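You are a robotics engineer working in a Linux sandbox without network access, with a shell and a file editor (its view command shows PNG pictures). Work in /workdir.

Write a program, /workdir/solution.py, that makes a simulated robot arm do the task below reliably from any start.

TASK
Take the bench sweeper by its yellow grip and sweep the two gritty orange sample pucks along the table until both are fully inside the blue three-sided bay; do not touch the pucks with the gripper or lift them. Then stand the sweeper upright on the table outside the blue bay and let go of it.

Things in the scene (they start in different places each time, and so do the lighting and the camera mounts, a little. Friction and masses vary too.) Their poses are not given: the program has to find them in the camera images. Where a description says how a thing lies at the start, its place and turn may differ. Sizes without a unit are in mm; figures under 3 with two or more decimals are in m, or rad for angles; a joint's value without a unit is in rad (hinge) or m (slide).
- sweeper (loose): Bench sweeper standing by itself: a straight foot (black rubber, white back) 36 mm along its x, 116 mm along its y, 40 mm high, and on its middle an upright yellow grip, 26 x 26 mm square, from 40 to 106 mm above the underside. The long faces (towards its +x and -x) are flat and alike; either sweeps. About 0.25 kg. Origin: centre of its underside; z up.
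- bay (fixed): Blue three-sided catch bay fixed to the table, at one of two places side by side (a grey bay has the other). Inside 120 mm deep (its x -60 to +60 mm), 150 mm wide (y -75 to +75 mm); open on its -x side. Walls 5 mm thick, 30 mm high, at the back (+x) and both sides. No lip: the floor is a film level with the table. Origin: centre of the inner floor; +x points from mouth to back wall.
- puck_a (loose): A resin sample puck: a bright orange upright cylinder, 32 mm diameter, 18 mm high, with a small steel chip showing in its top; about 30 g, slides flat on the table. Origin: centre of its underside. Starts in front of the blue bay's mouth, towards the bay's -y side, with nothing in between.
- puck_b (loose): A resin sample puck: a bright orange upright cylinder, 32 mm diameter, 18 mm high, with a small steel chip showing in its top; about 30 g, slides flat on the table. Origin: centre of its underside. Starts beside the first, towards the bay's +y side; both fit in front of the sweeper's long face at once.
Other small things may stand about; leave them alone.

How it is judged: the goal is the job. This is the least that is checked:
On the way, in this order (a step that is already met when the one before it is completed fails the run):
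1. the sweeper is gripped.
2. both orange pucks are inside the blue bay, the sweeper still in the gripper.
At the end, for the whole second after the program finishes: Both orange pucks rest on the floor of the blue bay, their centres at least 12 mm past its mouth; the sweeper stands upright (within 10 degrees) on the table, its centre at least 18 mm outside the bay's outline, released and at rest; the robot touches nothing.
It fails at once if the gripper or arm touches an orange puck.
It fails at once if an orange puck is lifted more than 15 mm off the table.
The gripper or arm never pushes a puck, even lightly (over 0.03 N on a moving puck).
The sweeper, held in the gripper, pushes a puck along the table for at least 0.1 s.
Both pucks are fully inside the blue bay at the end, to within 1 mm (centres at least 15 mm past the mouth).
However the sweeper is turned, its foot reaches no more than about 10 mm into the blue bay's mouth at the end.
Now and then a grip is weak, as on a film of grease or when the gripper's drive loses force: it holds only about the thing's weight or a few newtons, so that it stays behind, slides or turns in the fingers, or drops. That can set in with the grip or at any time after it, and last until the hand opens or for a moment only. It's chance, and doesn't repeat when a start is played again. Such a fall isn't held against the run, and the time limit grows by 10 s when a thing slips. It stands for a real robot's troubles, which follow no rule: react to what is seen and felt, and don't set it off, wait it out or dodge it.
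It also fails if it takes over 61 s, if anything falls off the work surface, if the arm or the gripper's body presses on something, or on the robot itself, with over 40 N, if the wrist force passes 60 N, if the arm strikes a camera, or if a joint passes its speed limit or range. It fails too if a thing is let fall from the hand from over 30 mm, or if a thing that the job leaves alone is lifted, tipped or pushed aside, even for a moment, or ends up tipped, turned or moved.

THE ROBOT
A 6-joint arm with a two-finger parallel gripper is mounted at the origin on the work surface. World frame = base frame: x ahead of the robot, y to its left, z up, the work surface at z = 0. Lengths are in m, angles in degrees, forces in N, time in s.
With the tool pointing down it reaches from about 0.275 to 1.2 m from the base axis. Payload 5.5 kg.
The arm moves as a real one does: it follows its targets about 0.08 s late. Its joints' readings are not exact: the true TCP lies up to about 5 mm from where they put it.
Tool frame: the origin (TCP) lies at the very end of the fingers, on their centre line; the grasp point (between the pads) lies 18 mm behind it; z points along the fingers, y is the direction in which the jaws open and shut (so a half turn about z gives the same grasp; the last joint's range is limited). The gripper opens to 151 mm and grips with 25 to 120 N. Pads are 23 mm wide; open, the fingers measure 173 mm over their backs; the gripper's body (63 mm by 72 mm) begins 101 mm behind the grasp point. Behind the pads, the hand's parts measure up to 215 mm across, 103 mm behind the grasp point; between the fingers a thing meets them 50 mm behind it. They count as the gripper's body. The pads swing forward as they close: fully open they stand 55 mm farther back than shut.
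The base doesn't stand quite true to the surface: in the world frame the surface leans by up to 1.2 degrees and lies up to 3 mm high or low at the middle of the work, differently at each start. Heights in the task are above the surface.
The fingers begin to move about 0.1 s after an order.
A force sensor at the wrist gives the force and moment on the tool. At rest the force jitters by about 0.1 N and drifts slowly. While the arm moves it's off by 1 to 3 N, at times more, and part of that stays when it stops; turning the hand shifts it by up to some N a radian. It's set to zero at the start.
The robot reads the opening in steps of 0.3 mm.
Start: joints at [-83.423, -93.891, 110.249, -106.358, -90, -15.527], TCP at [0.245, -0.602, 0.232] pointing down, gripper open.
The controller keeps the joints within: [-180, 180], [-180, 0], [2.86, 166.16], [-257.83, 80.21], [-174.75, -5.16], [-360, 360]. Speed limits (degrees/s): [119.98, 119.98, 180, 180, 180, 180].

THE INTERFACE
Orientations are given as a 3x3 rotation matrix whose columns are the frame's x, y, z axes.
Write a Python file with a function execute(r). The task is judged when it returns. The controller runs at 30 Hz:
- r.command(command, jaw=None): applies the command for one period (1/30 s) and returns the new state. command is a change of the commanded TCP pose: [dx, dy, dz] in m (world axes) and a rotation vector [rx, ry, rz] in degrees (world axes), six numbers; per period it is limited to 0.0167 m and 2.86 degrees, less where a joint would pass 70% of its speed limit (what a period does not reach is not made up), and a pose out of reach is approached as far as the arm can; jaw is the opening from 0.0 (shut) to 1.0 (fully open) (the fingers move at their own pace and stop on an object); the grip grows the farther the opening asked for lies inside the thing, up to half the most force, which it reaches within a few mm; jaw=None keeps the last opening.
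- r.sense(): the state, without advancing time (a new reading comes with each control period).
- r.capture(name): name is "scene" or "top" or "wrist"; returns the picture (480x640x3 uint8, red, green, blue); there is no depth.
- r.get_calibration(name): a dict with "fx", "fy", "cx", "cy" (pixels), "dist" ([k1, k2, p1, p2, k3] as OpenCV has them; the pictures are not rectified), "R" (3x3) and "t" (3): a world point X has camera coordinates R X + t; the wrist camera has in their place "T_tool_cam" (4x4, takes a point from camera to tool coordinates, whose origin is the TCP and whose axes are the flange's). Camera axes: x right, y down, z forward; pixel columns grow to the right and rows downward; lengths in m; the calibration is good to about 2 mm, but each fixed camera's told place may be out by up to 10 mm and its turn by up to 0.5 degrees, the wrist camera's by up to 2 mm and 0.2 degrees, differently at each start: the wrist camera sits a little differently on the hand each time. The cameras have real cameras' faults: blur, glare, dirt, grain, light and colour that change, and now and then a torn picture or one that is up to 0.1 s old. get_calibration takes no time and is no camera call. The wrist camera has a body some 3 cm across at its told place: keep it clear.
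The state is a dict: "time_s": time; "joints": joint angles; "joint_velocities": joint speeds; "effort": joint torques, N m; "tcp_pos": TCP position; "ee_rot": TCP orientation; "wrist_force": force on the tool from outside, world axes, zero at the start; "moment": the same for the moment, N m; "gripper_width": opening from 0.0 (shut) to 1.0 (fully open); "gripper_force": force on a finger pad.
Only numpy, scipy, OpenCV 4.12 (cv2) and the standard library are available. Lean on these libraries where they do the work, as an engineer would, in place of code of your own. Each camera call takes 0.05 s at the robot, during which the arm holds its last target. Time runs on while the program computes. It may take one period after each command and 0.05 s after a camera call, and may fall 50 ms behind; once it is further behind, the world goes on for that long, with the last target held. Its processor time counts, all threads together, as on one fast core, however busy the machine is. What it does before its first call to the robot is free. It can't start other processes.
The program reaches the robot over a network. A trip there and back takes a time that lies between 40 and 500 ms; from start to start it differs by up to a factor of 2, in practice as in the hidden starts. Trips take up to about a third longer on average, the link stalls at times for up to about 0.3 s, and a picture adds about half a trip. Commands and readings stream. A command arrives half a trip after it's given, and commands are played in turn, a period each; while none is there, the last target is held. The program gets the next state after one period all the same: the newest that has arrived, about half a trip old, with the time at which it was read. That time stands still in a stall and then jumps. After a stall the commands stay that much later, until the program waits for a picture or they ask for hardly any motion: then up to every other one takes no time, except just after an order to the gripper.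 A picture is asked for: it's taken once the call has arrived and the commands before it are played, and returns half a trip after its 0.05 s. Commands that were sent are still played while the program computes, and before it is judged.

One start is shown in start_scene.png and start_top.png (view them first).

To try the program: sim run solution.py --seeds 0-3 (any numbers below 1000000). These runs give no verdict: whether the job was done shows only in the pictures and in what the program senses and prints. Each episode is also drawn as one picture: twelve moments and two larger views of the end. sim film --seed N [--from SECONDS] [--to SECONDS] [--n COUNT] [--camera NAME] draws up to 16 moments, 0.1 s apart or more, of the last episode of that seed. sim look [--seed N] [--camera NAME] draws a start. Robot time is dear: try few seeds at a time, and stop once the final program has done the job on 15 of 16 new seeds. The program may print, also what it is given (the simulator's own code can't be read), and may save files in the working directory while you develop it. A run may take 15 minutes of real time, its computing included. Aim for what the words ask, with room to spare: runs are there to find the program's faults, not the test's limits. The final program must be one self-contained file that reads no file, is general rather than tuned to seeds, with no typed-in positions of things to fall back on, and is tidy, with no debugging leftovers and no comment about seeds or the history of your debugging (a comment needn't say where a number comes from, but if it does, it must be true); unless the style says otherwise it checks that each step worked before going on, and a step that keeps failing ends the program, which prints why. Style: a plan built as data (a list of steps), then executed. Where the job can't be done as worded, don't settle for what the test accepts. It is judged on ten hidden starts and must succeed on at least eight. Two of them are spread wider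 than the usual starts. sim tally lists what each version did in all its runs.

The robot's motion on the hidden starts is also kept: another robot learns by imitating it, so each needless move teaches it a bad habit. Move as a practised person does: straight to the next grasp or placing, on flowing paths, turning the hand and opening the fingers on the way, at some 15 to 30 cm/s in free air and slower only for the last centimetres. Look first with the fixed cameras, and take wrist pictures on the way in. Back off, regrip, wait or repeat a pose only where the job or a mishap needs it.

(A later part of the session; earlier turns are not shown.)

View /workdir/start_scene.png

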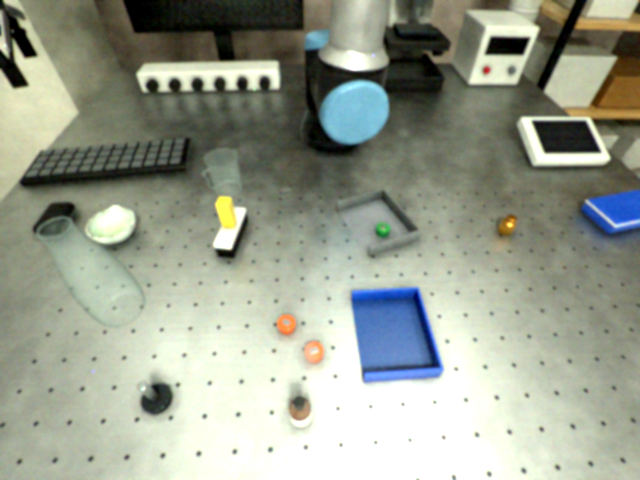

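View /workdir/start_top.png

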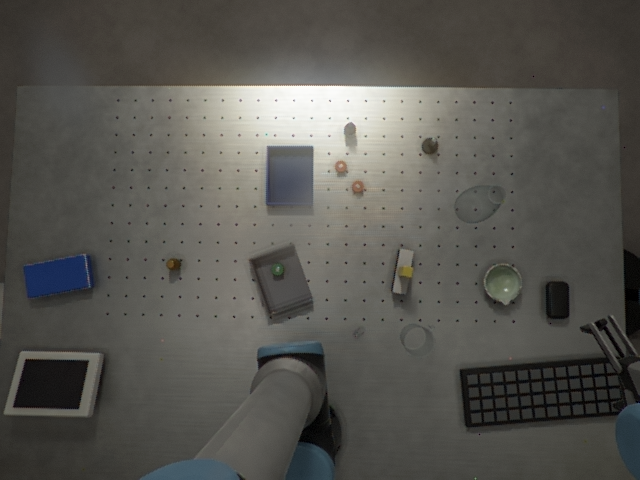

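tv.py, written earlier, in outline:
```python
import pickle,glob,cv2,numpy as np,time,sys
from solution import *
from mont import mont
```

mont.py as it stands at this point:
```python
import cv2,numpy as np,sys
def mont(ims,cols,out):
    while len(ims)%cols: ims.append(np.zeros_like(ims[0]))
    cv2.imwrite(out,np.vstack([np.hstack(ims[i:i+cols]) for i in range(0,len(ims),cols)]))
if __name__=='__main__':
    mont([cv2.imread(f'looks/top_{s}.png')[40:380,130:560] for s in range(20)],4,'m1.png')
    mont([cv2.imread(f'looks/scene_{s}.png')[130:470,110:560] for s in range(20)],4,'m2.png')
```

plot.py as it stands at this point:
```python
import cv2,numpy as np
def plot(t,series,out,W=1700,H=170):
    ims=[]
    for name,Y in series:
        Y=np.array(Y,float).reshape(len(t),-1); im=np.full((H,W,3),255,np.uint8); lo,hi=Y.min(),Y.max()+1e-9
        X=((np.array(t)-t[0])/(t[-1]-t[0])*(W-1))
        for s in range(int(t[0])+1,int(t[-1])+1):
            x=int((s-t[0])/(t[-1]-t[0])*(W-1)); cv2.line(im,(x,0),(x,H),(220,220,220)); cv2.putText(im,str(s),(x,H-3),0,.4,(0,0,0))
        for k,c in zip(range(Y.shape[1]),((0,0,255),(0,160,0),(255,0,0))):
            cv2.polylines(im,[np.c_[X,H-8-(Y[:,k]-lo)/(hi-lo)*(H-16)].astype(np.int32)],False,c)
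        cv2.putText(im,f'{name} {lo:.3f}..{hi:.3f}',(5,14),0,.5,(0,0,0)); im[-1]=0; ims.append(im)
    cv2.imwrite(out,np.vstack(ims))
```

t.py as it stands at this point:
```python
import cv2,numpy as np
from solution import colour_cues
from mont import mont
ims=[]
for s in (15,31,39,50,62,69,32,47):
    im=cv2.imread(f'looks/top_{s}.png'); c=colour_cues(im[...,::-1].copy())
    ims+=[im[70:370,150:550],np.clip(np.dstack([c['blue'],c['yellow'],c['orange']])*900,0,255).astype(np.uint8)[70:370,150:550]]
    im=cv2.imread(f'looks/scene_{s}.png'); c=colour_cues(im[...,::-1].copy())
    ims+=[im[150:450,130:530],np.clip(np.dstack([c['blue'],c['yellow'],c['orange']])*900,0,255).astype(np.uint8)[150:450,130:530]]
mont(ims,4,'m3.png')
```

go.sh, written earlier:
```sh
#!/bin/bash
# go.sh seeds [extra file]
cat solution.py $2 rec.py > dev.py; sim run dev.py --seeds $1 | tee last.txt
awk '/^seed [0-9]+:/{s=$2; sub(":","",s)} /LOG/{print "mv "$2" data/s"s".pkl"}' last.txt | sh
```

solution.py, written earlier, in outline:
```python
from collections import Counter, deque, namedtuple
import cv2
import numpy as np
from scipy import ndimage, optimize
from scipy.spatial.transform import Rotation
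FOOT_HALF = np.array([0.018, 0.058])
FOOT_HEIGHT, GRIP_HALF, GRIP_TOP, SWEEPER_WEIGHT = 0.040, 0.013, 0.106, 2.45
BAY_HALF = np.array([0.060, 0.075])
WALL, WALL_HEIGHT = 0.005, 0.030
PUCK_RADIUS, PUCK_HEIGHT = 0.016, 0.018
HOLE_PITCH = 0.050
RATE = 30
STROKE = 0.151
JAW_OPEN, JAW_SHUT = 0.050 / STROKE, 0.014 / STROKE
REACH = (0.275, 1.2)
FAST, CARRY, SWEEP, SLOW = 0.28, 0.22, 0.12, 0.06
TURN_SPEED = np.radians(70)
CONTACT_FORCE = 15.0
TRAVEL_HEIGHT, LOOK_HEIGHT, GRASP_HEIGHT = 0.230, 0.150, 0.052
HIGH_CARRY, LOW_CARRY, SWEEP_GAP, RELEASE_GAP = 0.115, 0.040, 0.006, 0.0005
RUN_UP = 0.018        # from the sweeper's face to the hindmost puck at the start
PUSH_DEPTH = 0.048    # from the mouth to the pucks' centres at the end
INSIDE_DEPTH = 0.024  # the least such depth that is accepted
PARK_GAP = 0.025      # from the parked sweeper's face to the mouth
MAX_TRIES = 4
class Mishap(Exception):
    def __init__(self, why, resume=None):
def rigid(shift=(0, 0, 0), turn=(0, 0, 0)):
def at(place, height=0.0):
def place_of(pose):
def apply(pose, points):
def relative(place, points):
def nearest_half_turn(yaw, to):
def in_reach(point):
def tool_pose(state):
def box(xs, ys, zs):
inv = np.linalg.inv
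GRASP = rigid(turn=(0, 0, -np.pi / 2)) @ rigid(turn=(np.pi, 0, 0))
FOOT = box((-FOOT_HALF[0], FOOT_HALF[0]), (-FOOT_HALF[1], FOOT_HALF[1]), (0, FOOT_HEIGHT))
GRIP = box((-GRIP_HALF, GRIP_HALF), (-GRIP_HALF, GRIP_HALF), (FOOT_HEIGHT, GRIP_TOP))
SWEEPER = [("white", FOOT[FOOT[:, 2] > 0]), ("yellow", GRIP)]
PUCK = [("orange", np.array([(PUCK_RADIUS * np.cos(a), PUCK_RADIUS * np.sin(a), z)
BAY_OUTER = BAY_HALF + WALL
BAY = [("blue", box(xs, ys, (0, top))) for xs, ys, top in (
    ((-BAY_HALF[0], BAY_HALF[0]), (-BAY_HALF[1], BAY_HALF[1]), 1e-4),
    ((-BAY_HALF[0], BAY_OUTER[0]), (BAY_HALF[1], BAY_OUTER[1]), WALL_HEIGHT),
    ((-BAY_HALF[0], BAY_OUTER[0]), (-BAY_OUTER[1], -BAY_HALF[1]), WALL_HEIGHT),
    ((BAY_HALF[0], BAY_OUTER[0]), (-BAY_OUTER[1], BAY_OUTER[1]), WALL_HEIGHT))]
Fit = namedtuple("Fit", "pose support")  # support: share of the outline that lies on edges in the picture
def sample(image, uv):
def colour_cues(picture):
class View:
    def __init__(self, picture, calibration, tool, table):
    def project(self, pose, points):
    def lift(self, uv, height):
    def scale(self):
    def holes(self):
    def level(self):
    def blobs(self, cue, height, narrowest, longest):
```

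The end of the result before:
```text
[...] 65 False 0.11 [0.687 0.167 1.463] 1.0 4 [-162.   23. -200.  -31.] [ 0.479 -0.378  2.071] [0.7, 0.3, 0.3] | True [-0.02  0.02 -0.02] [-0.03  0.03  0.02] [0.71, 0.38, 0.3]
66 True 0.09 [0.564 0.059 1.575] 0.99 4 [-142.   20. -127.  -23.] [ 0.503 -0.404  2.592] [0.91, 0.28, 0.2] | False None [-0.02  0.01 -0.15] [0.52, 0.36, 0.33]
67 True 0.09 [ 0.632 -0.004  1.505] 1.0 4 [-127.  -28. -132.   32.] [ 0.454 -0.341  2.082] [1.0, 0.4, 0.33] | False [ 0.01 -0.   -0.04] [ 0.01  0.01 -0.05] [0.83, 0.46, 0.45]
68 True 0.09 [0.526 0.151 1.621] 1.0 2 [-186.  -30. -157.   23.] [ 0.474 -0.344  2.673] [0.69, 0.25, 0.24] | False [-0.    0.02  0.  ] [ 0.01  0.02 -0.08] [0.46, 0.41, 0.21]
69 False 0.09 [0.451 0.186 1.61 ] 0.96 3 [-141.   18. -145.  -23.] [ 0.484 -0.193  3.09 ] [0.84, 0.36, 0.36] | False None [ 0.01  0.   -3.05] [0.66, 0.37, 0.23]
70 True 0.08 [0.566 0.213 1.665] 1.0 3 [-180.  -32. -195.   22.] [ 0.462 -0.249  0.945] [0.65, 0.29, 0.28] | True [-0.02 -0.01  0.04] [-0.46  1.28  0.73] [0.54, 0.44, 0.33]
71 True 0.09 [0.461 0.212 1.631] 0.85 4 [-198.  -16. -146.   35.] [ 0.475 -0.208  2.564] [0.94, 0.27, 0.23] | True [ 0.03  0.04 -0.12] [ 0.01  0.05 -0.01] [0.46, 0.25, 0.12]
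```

```bash
cd /workdir; time ./go.sh 0-2
```

```text
seed 0: ran (14.49 s, 0.44 s of it while the program computed)
  peaks (forces smoothed over 0.04 s; joint_speed as a share of its limit): {'wrist_N': 9.34, 'joint_speed': 0.35}
  printed:
    0.00 survey
    0.15 reach
    reach True [0.59] [-0.0103 -0.001   0.0236]
    2.89 grip
    grip 0.024378289124668436 60.224273105094355 [-0.2008  1.5344  6.5654] 0.5736309176655832 [ 0.0005 -0.0005 -0.0125]
    4.69 carry
    held 0.49 1.5
    bay 0.69 2 [-0.0024 -0.0002  0.    ] [-0.001   0.0007  0.0082]
    6.96 sweep
    9.74 withdraw
    held 0.58 1.5
    bay 0.49 2 [0. 0. 0.] [-0.0013 -0.0031  0.005 ]
    pucks [[-0.0085  0.0278]
     [-0.0086 -0.0214]] gap 0.006172831292885379
    10.96 set down
    11.84 rise
    12.71 confirm
    final 0.7614509411025465 [-0.0999  0.003 ]
    Done: both pucks are in the bay and the sweeper stands outside it.
    LOG data/r_b09627.pkl
seed 1: ran (19.1 s, 0.68 s of it while the program computed)
  peaks (forces smoothed over 0.04 s; joint_speed as a share of its limit): {'wrist_N': 12.81, 'joint_speed': 0.47}
  printed:
    0.00 survey
    0.18 reach
    reach True [0.72] [ 0.0044 -0.0151  3.1409]
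    2.85 grip
    grip 0.024378289124668436 60.294440388679504 [-2.1571  1.74    5.7458] 0.6384517228161847 [ 0.0003 -0.0015 -0.0139]
    4.73 carry
    held 0.61 5.7
    track [0.58, 0.61, 0.58, 0.45, 0.46, 0.36] [ 0.6645 -0.0771  0.0345] [ 0.0351 -0.0112  0.9993]
    carry: the sweeper moved in the fingers
    7.22 set down
    8.68 reach
    reach True [0.58] [ 0.0005 -0.0013  3.1451]
    9.09 grip
    grip 0.024378289124668436 60.61425268650055 [-1.844   1.8208  4.7911] 0.6316031063458434 [ 0.0005 -0.0014 -0.0149]
    10.20 carry
    held 0.63 1.0
    bay 0.94 2 [-0.0013 -0.0022  0.    ] [-0.0014  0.0002 -0.0003]
    11.49 sweep
    14.20 withdraw
    held 0.64 1.2
    bay 0.71 2 [0. 0. 0.] [ 0.0025 -0.0011  0.0003]
    pucks [[-0.0084 -0.0196]
     [-0.0091  0.0251]] gap 0.005717368534473376
    15.46 set down
    16.39 rise
    17.26 confirm
    final 0.8289911115870756 [-0.1014  0.0024]
    Done: both pucks are in the bay and the sweeper stands outside it.
    LOG data/r_d25c90.pkl
seed 2: ran (14.97 s, 0.5 s of it while the program computed)
  peaks (forces smoothed over 0.04 s; joint_speed as a share of its limit): {'wrist_N': 13.04, 'joint_speed': 0.23}
  printed:
    0.00 survey
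    0.28 reach
    reach True [0.73, 0.08] [-0.0138 -0.0026  0.0136]
    3.05 grip
    grip 0.024378289124668436 61.26444697380066 [0.4477 1.4782 4.4567] 0.5960813233973803 [0.0008 0.0001 0.0121]
    5.17 carry
    held 0.6 0.8
    bay 0.96 2 [-0.0017  0.0009  0.    ] [-0.0007 -0.0002  0.0065]
    7.47 sweep
    9.75 withdraw
    held 0.67 0.8
    bay 0.73 2 [0. 0. 0.] [-0.0004 -0.0021 -0.0006]
    pucks [[-0.009   0.0239]
     [-0.0093 -0.0253]] gap 0.0056978745920168855
    11.13 set down
    12.10 rise
    12.97 confirm
    final 0.769155289306921 [-0.1012  0.0009]
    Done: both pucks are in the bay and the sweeper stands outside it.
    LOG data/r_f238df.pkl
seed 0 drawn, picture: /workdir/pics/film_6_0.png
seed 1 drawn, picture: /workdir/pics/film_6_1.png
seed 2 drawn, picture: /workdir/pics/film_6_2.png
3 run

real	0m20.191s
user	0m0.030s
sys	0m0.010s
```

```bash
cd /workdir; cat > show.py <<'E'
import pickle,sys,cv2,numpy as np
from solution import *
from tv import draw
from mont import mont
from plot import plot
def views(seed):
    log,pics=pickle.load(open(f'data/s{seed}.pkl','rb'))
    return log,[(p,View(p['img'],p['cal'],tool_pose(p['s']),np.eye(4))) for p in pics if p['name']=='wrist']
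if __name__=='__main__':
    ims=[]
    for seed in sys.argv[1:]:
        log,V=views(seed)
        for p,v in V:
            im=cv2.resize(((p['img'][...,::-1]/255.)**.7*255).astype(np.uint8),None,fx=2,fy=2,interpolation=cv2.INTER_CUBIC)
            hand=inv(v.table)@tool_pose(p['s'])
            if p['s']['gripper_force']>0: f=v.fit(SWEEPER,hand@inv(at((0,0,0),GRASP_HEIGHT)@GRASP),IN_FINGERS,.008)
            else: f=(find_standing_sweepers(v)+[Fit(np.eye(4),0)])[0]
            draw(im,v,SWEEPER,f.pose,(0,0,255),2)
            im=im[200:760,440:860]; cv2.putText(im,f"{seed} {p['s']['time_s']:.1f} {f.support:.2f} {v.levelled}",(5,20),0,.7,(0,255,255),2); ims.append(im)
    mont(ims,5,'m1.png')
    log,_=pickle.load(open(f'data/s{sys.argv[1]}.pkl','rb')); S=[s for _,_,s in log]
    plot([s['time_s'] for s in S],[(k,[s[k] for s in S]) for k in('tcp_pos','wrist_force','moment','gripper_width','gripper_force')]+[('z',[s['tcp_pos'][2] for s in S])],'m2.png')
E
python3 show.py 1 0
```

View /workdir/m1.png

View /workdir/m2.png

View /workdir/pics/film_6_0.png

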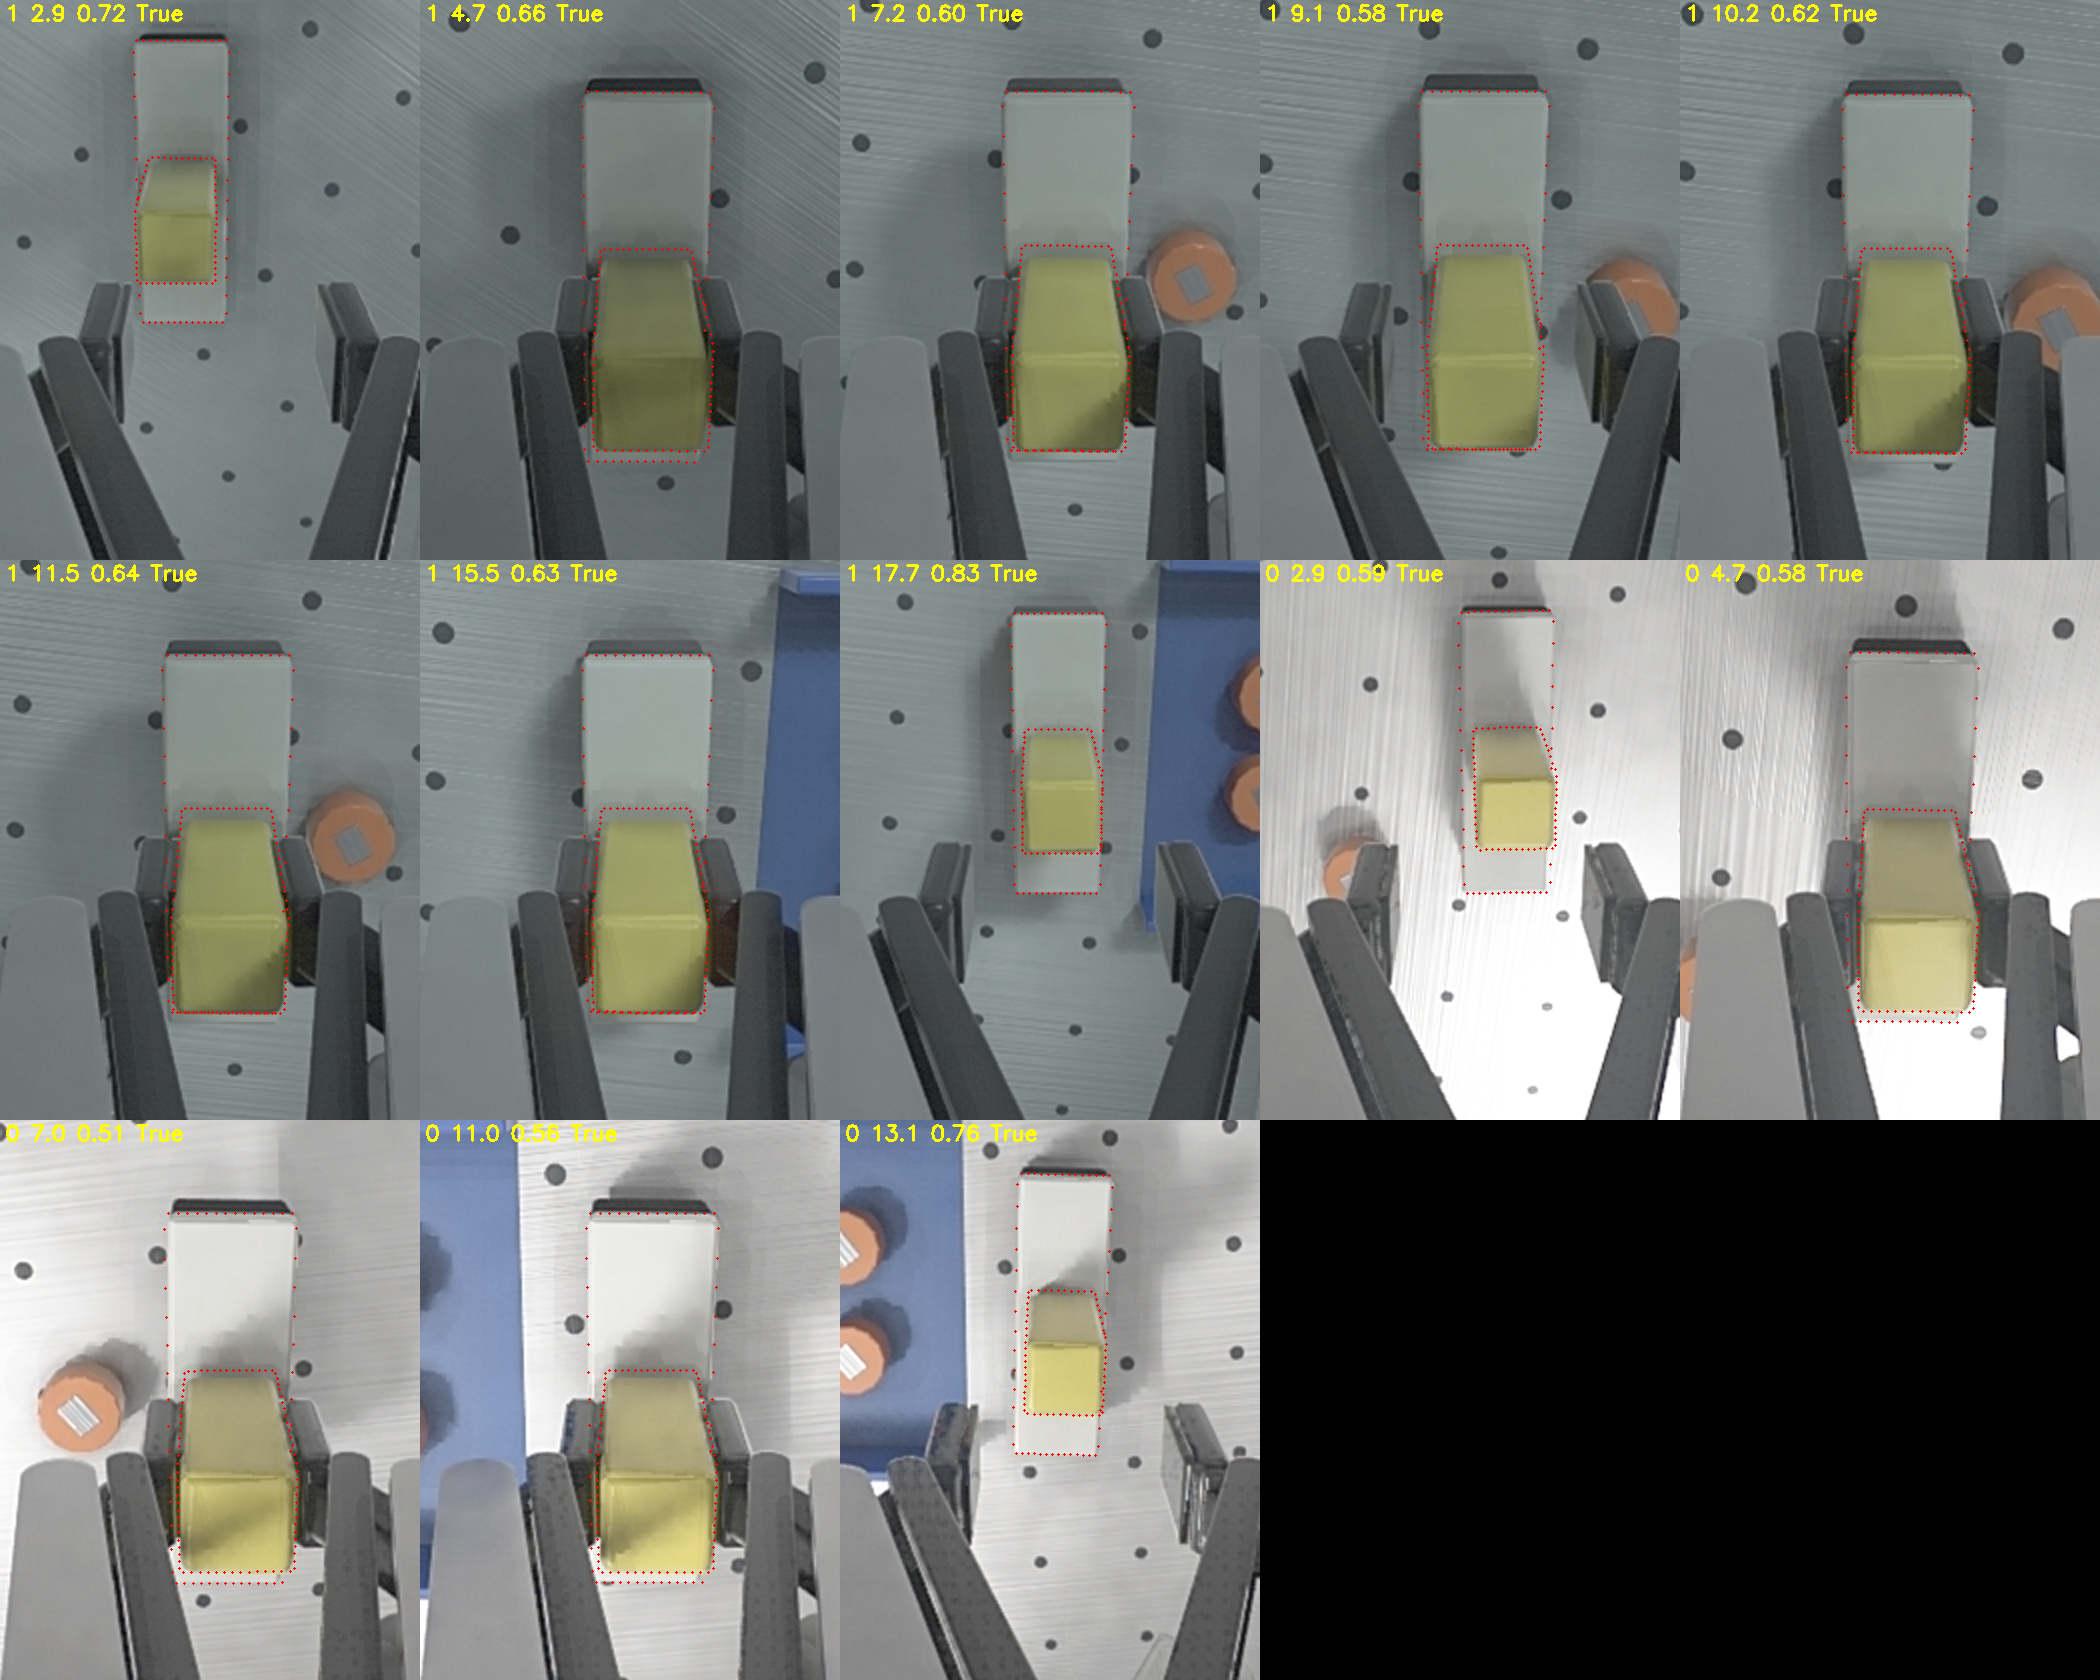

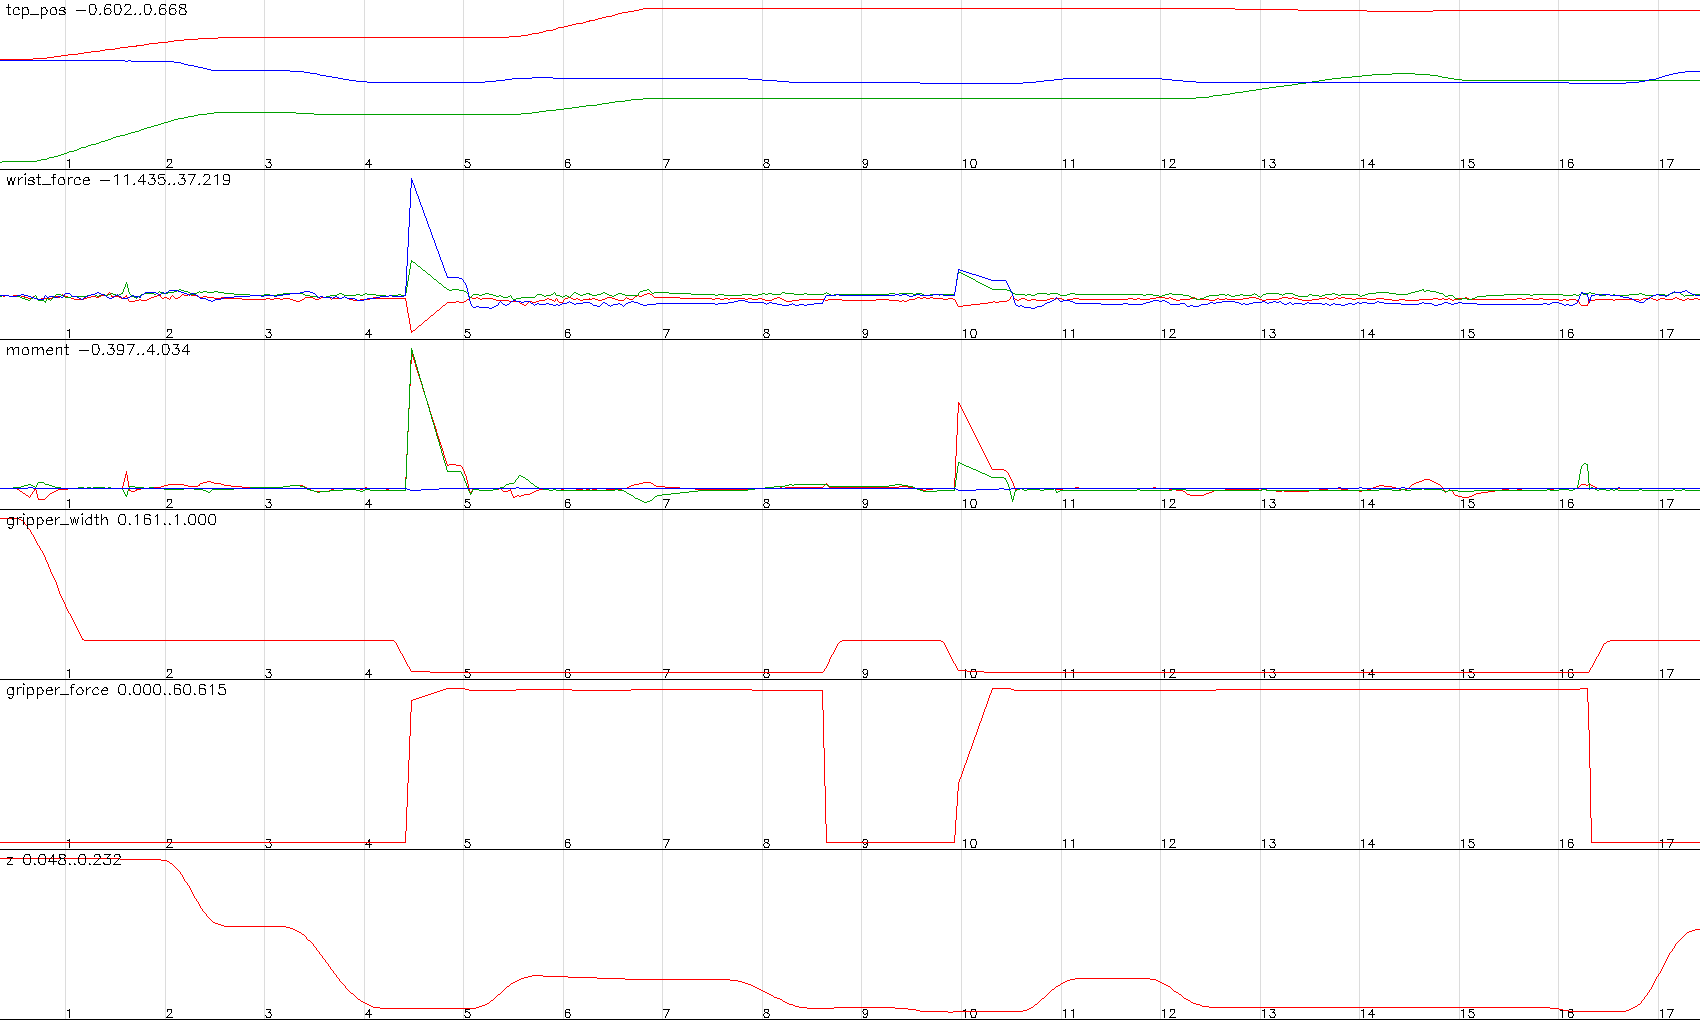

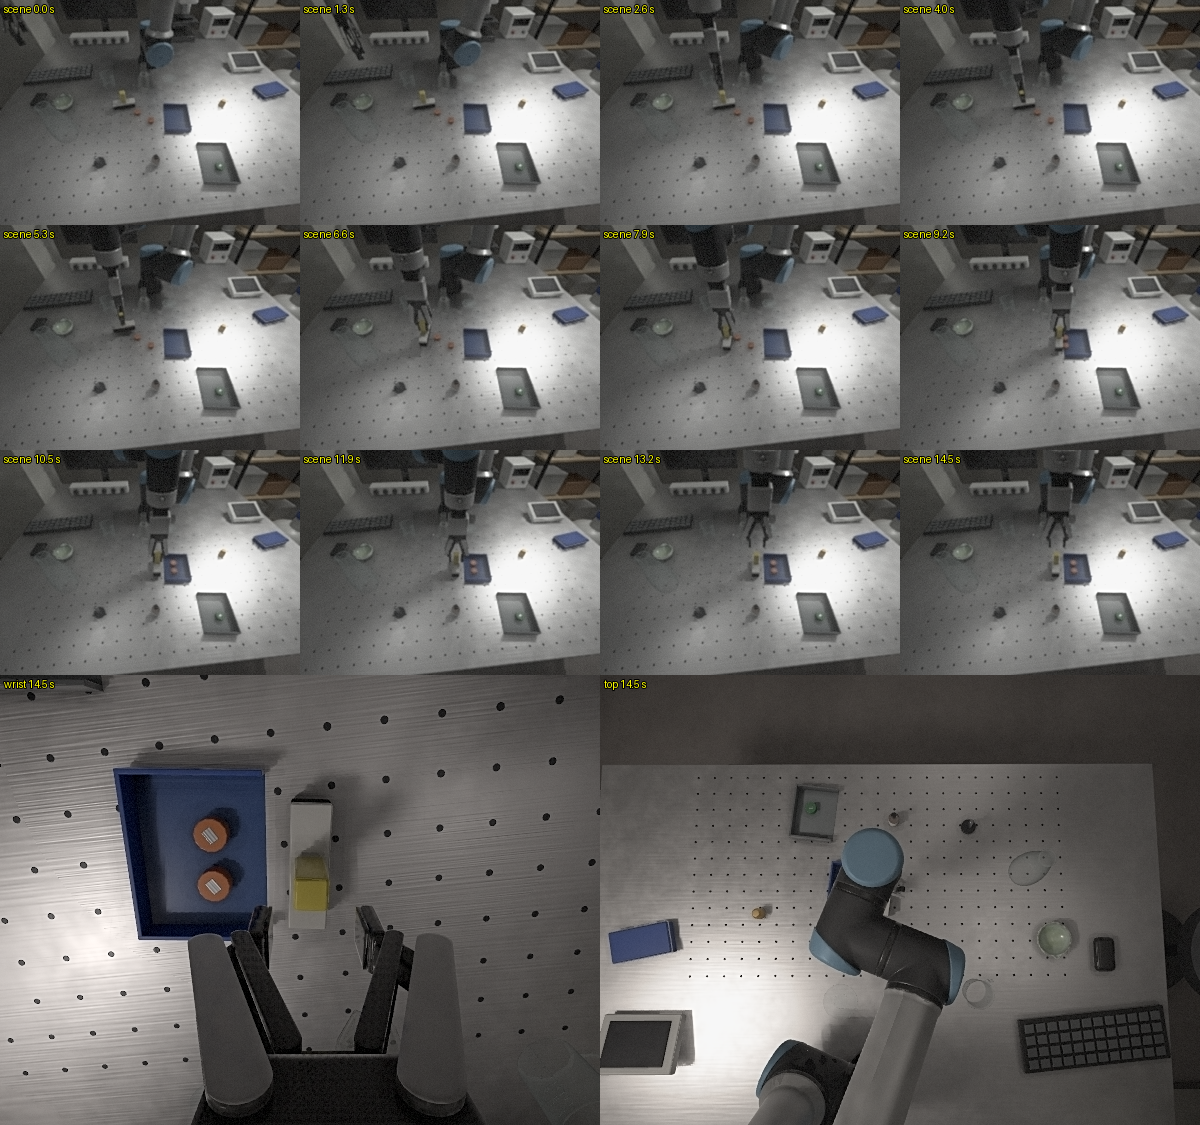

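```bash
cd /workdir; cat > t.py <<'E'
import numpy as np, solution as S
from show import *
from scipy.optimize import least_squares
np.set_printoptions(precision=2,suppress=True,linewidth=200)
obs=[]
for seed in (0,1,2):
    for p,v in views(seed)[1]:
        hand=inv(v.table)@tool_pose(p['s'])
        if p['s']['gripper_force']>0:
            if hand[2,3]>.054: continue
        f=find_standing_sweepers(v)[0].pose
        P,N,C=v.outline(SWEEPER,f); uv=v.project(f,P); o,st=v.edges(uv,N,C,6)
        k=st>.05; obs.append((v,f,P[k],N[k],C[k],(uv+o[:,None]*N)[k]))
def model(P,C,q):
    P=P.copy(); y=C=='yellow'
    P[y,0]*=q[0]/13; P[y,1]*=q[1]/13; P[y,2]=(q[2]+(P[y,2]-.04)/.066*(q[3]-q[2]))/1000
    P[~y,0]*=q[4]/18; P[~y,1]*=q[5]/58; P[~y,2]=q[6]/1000
    return P
q0=np.array([13,13,40,106,18,58,40.])
def res(x):
    return np.concatenate([((v.project(f@at(x[7+3*i:10+3*i]/[1000,1000,100]),model(P,C,x[:7]))-g)*N).sum(1) for i,(v,f,P,N,C,g) in enumerate(obs)]+[(x[:7]-q0)/2])
r=least_squares(res,np.r_[q0,np.zeros(3*len(obs))],loss='cauchy',f_scale=.7); print(r.x[:7],np.median(abs(r.fun)),np.mean(abs(r.fun)<1.3)); print(r.x[7:].reshape(-1,3))
E
python3 t.py
```

```text
[ 12.61  11.67  42.72 107.22  17.59  58.35  39.27] 0.43683660854831546 0.8086754453911696
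[[ 0.08  0.41 -1.18]
 [-0.01  0.23  0.95]
 [ 0.1   0.31 -0.32]
 [ 0.05 -0.12  0.12]
 [ 0.06 -0.36  0.11]
 [-0.12 -0.42 -0.61]
 [ 0.01 -0.33 -0.03]
 [-0.   -0.37  0.12]
 [ 0.07  0.57 -0.63]
 [ 0.1   0.45 -0.92]
 [ 0.14  0.36 -0.13]]
```

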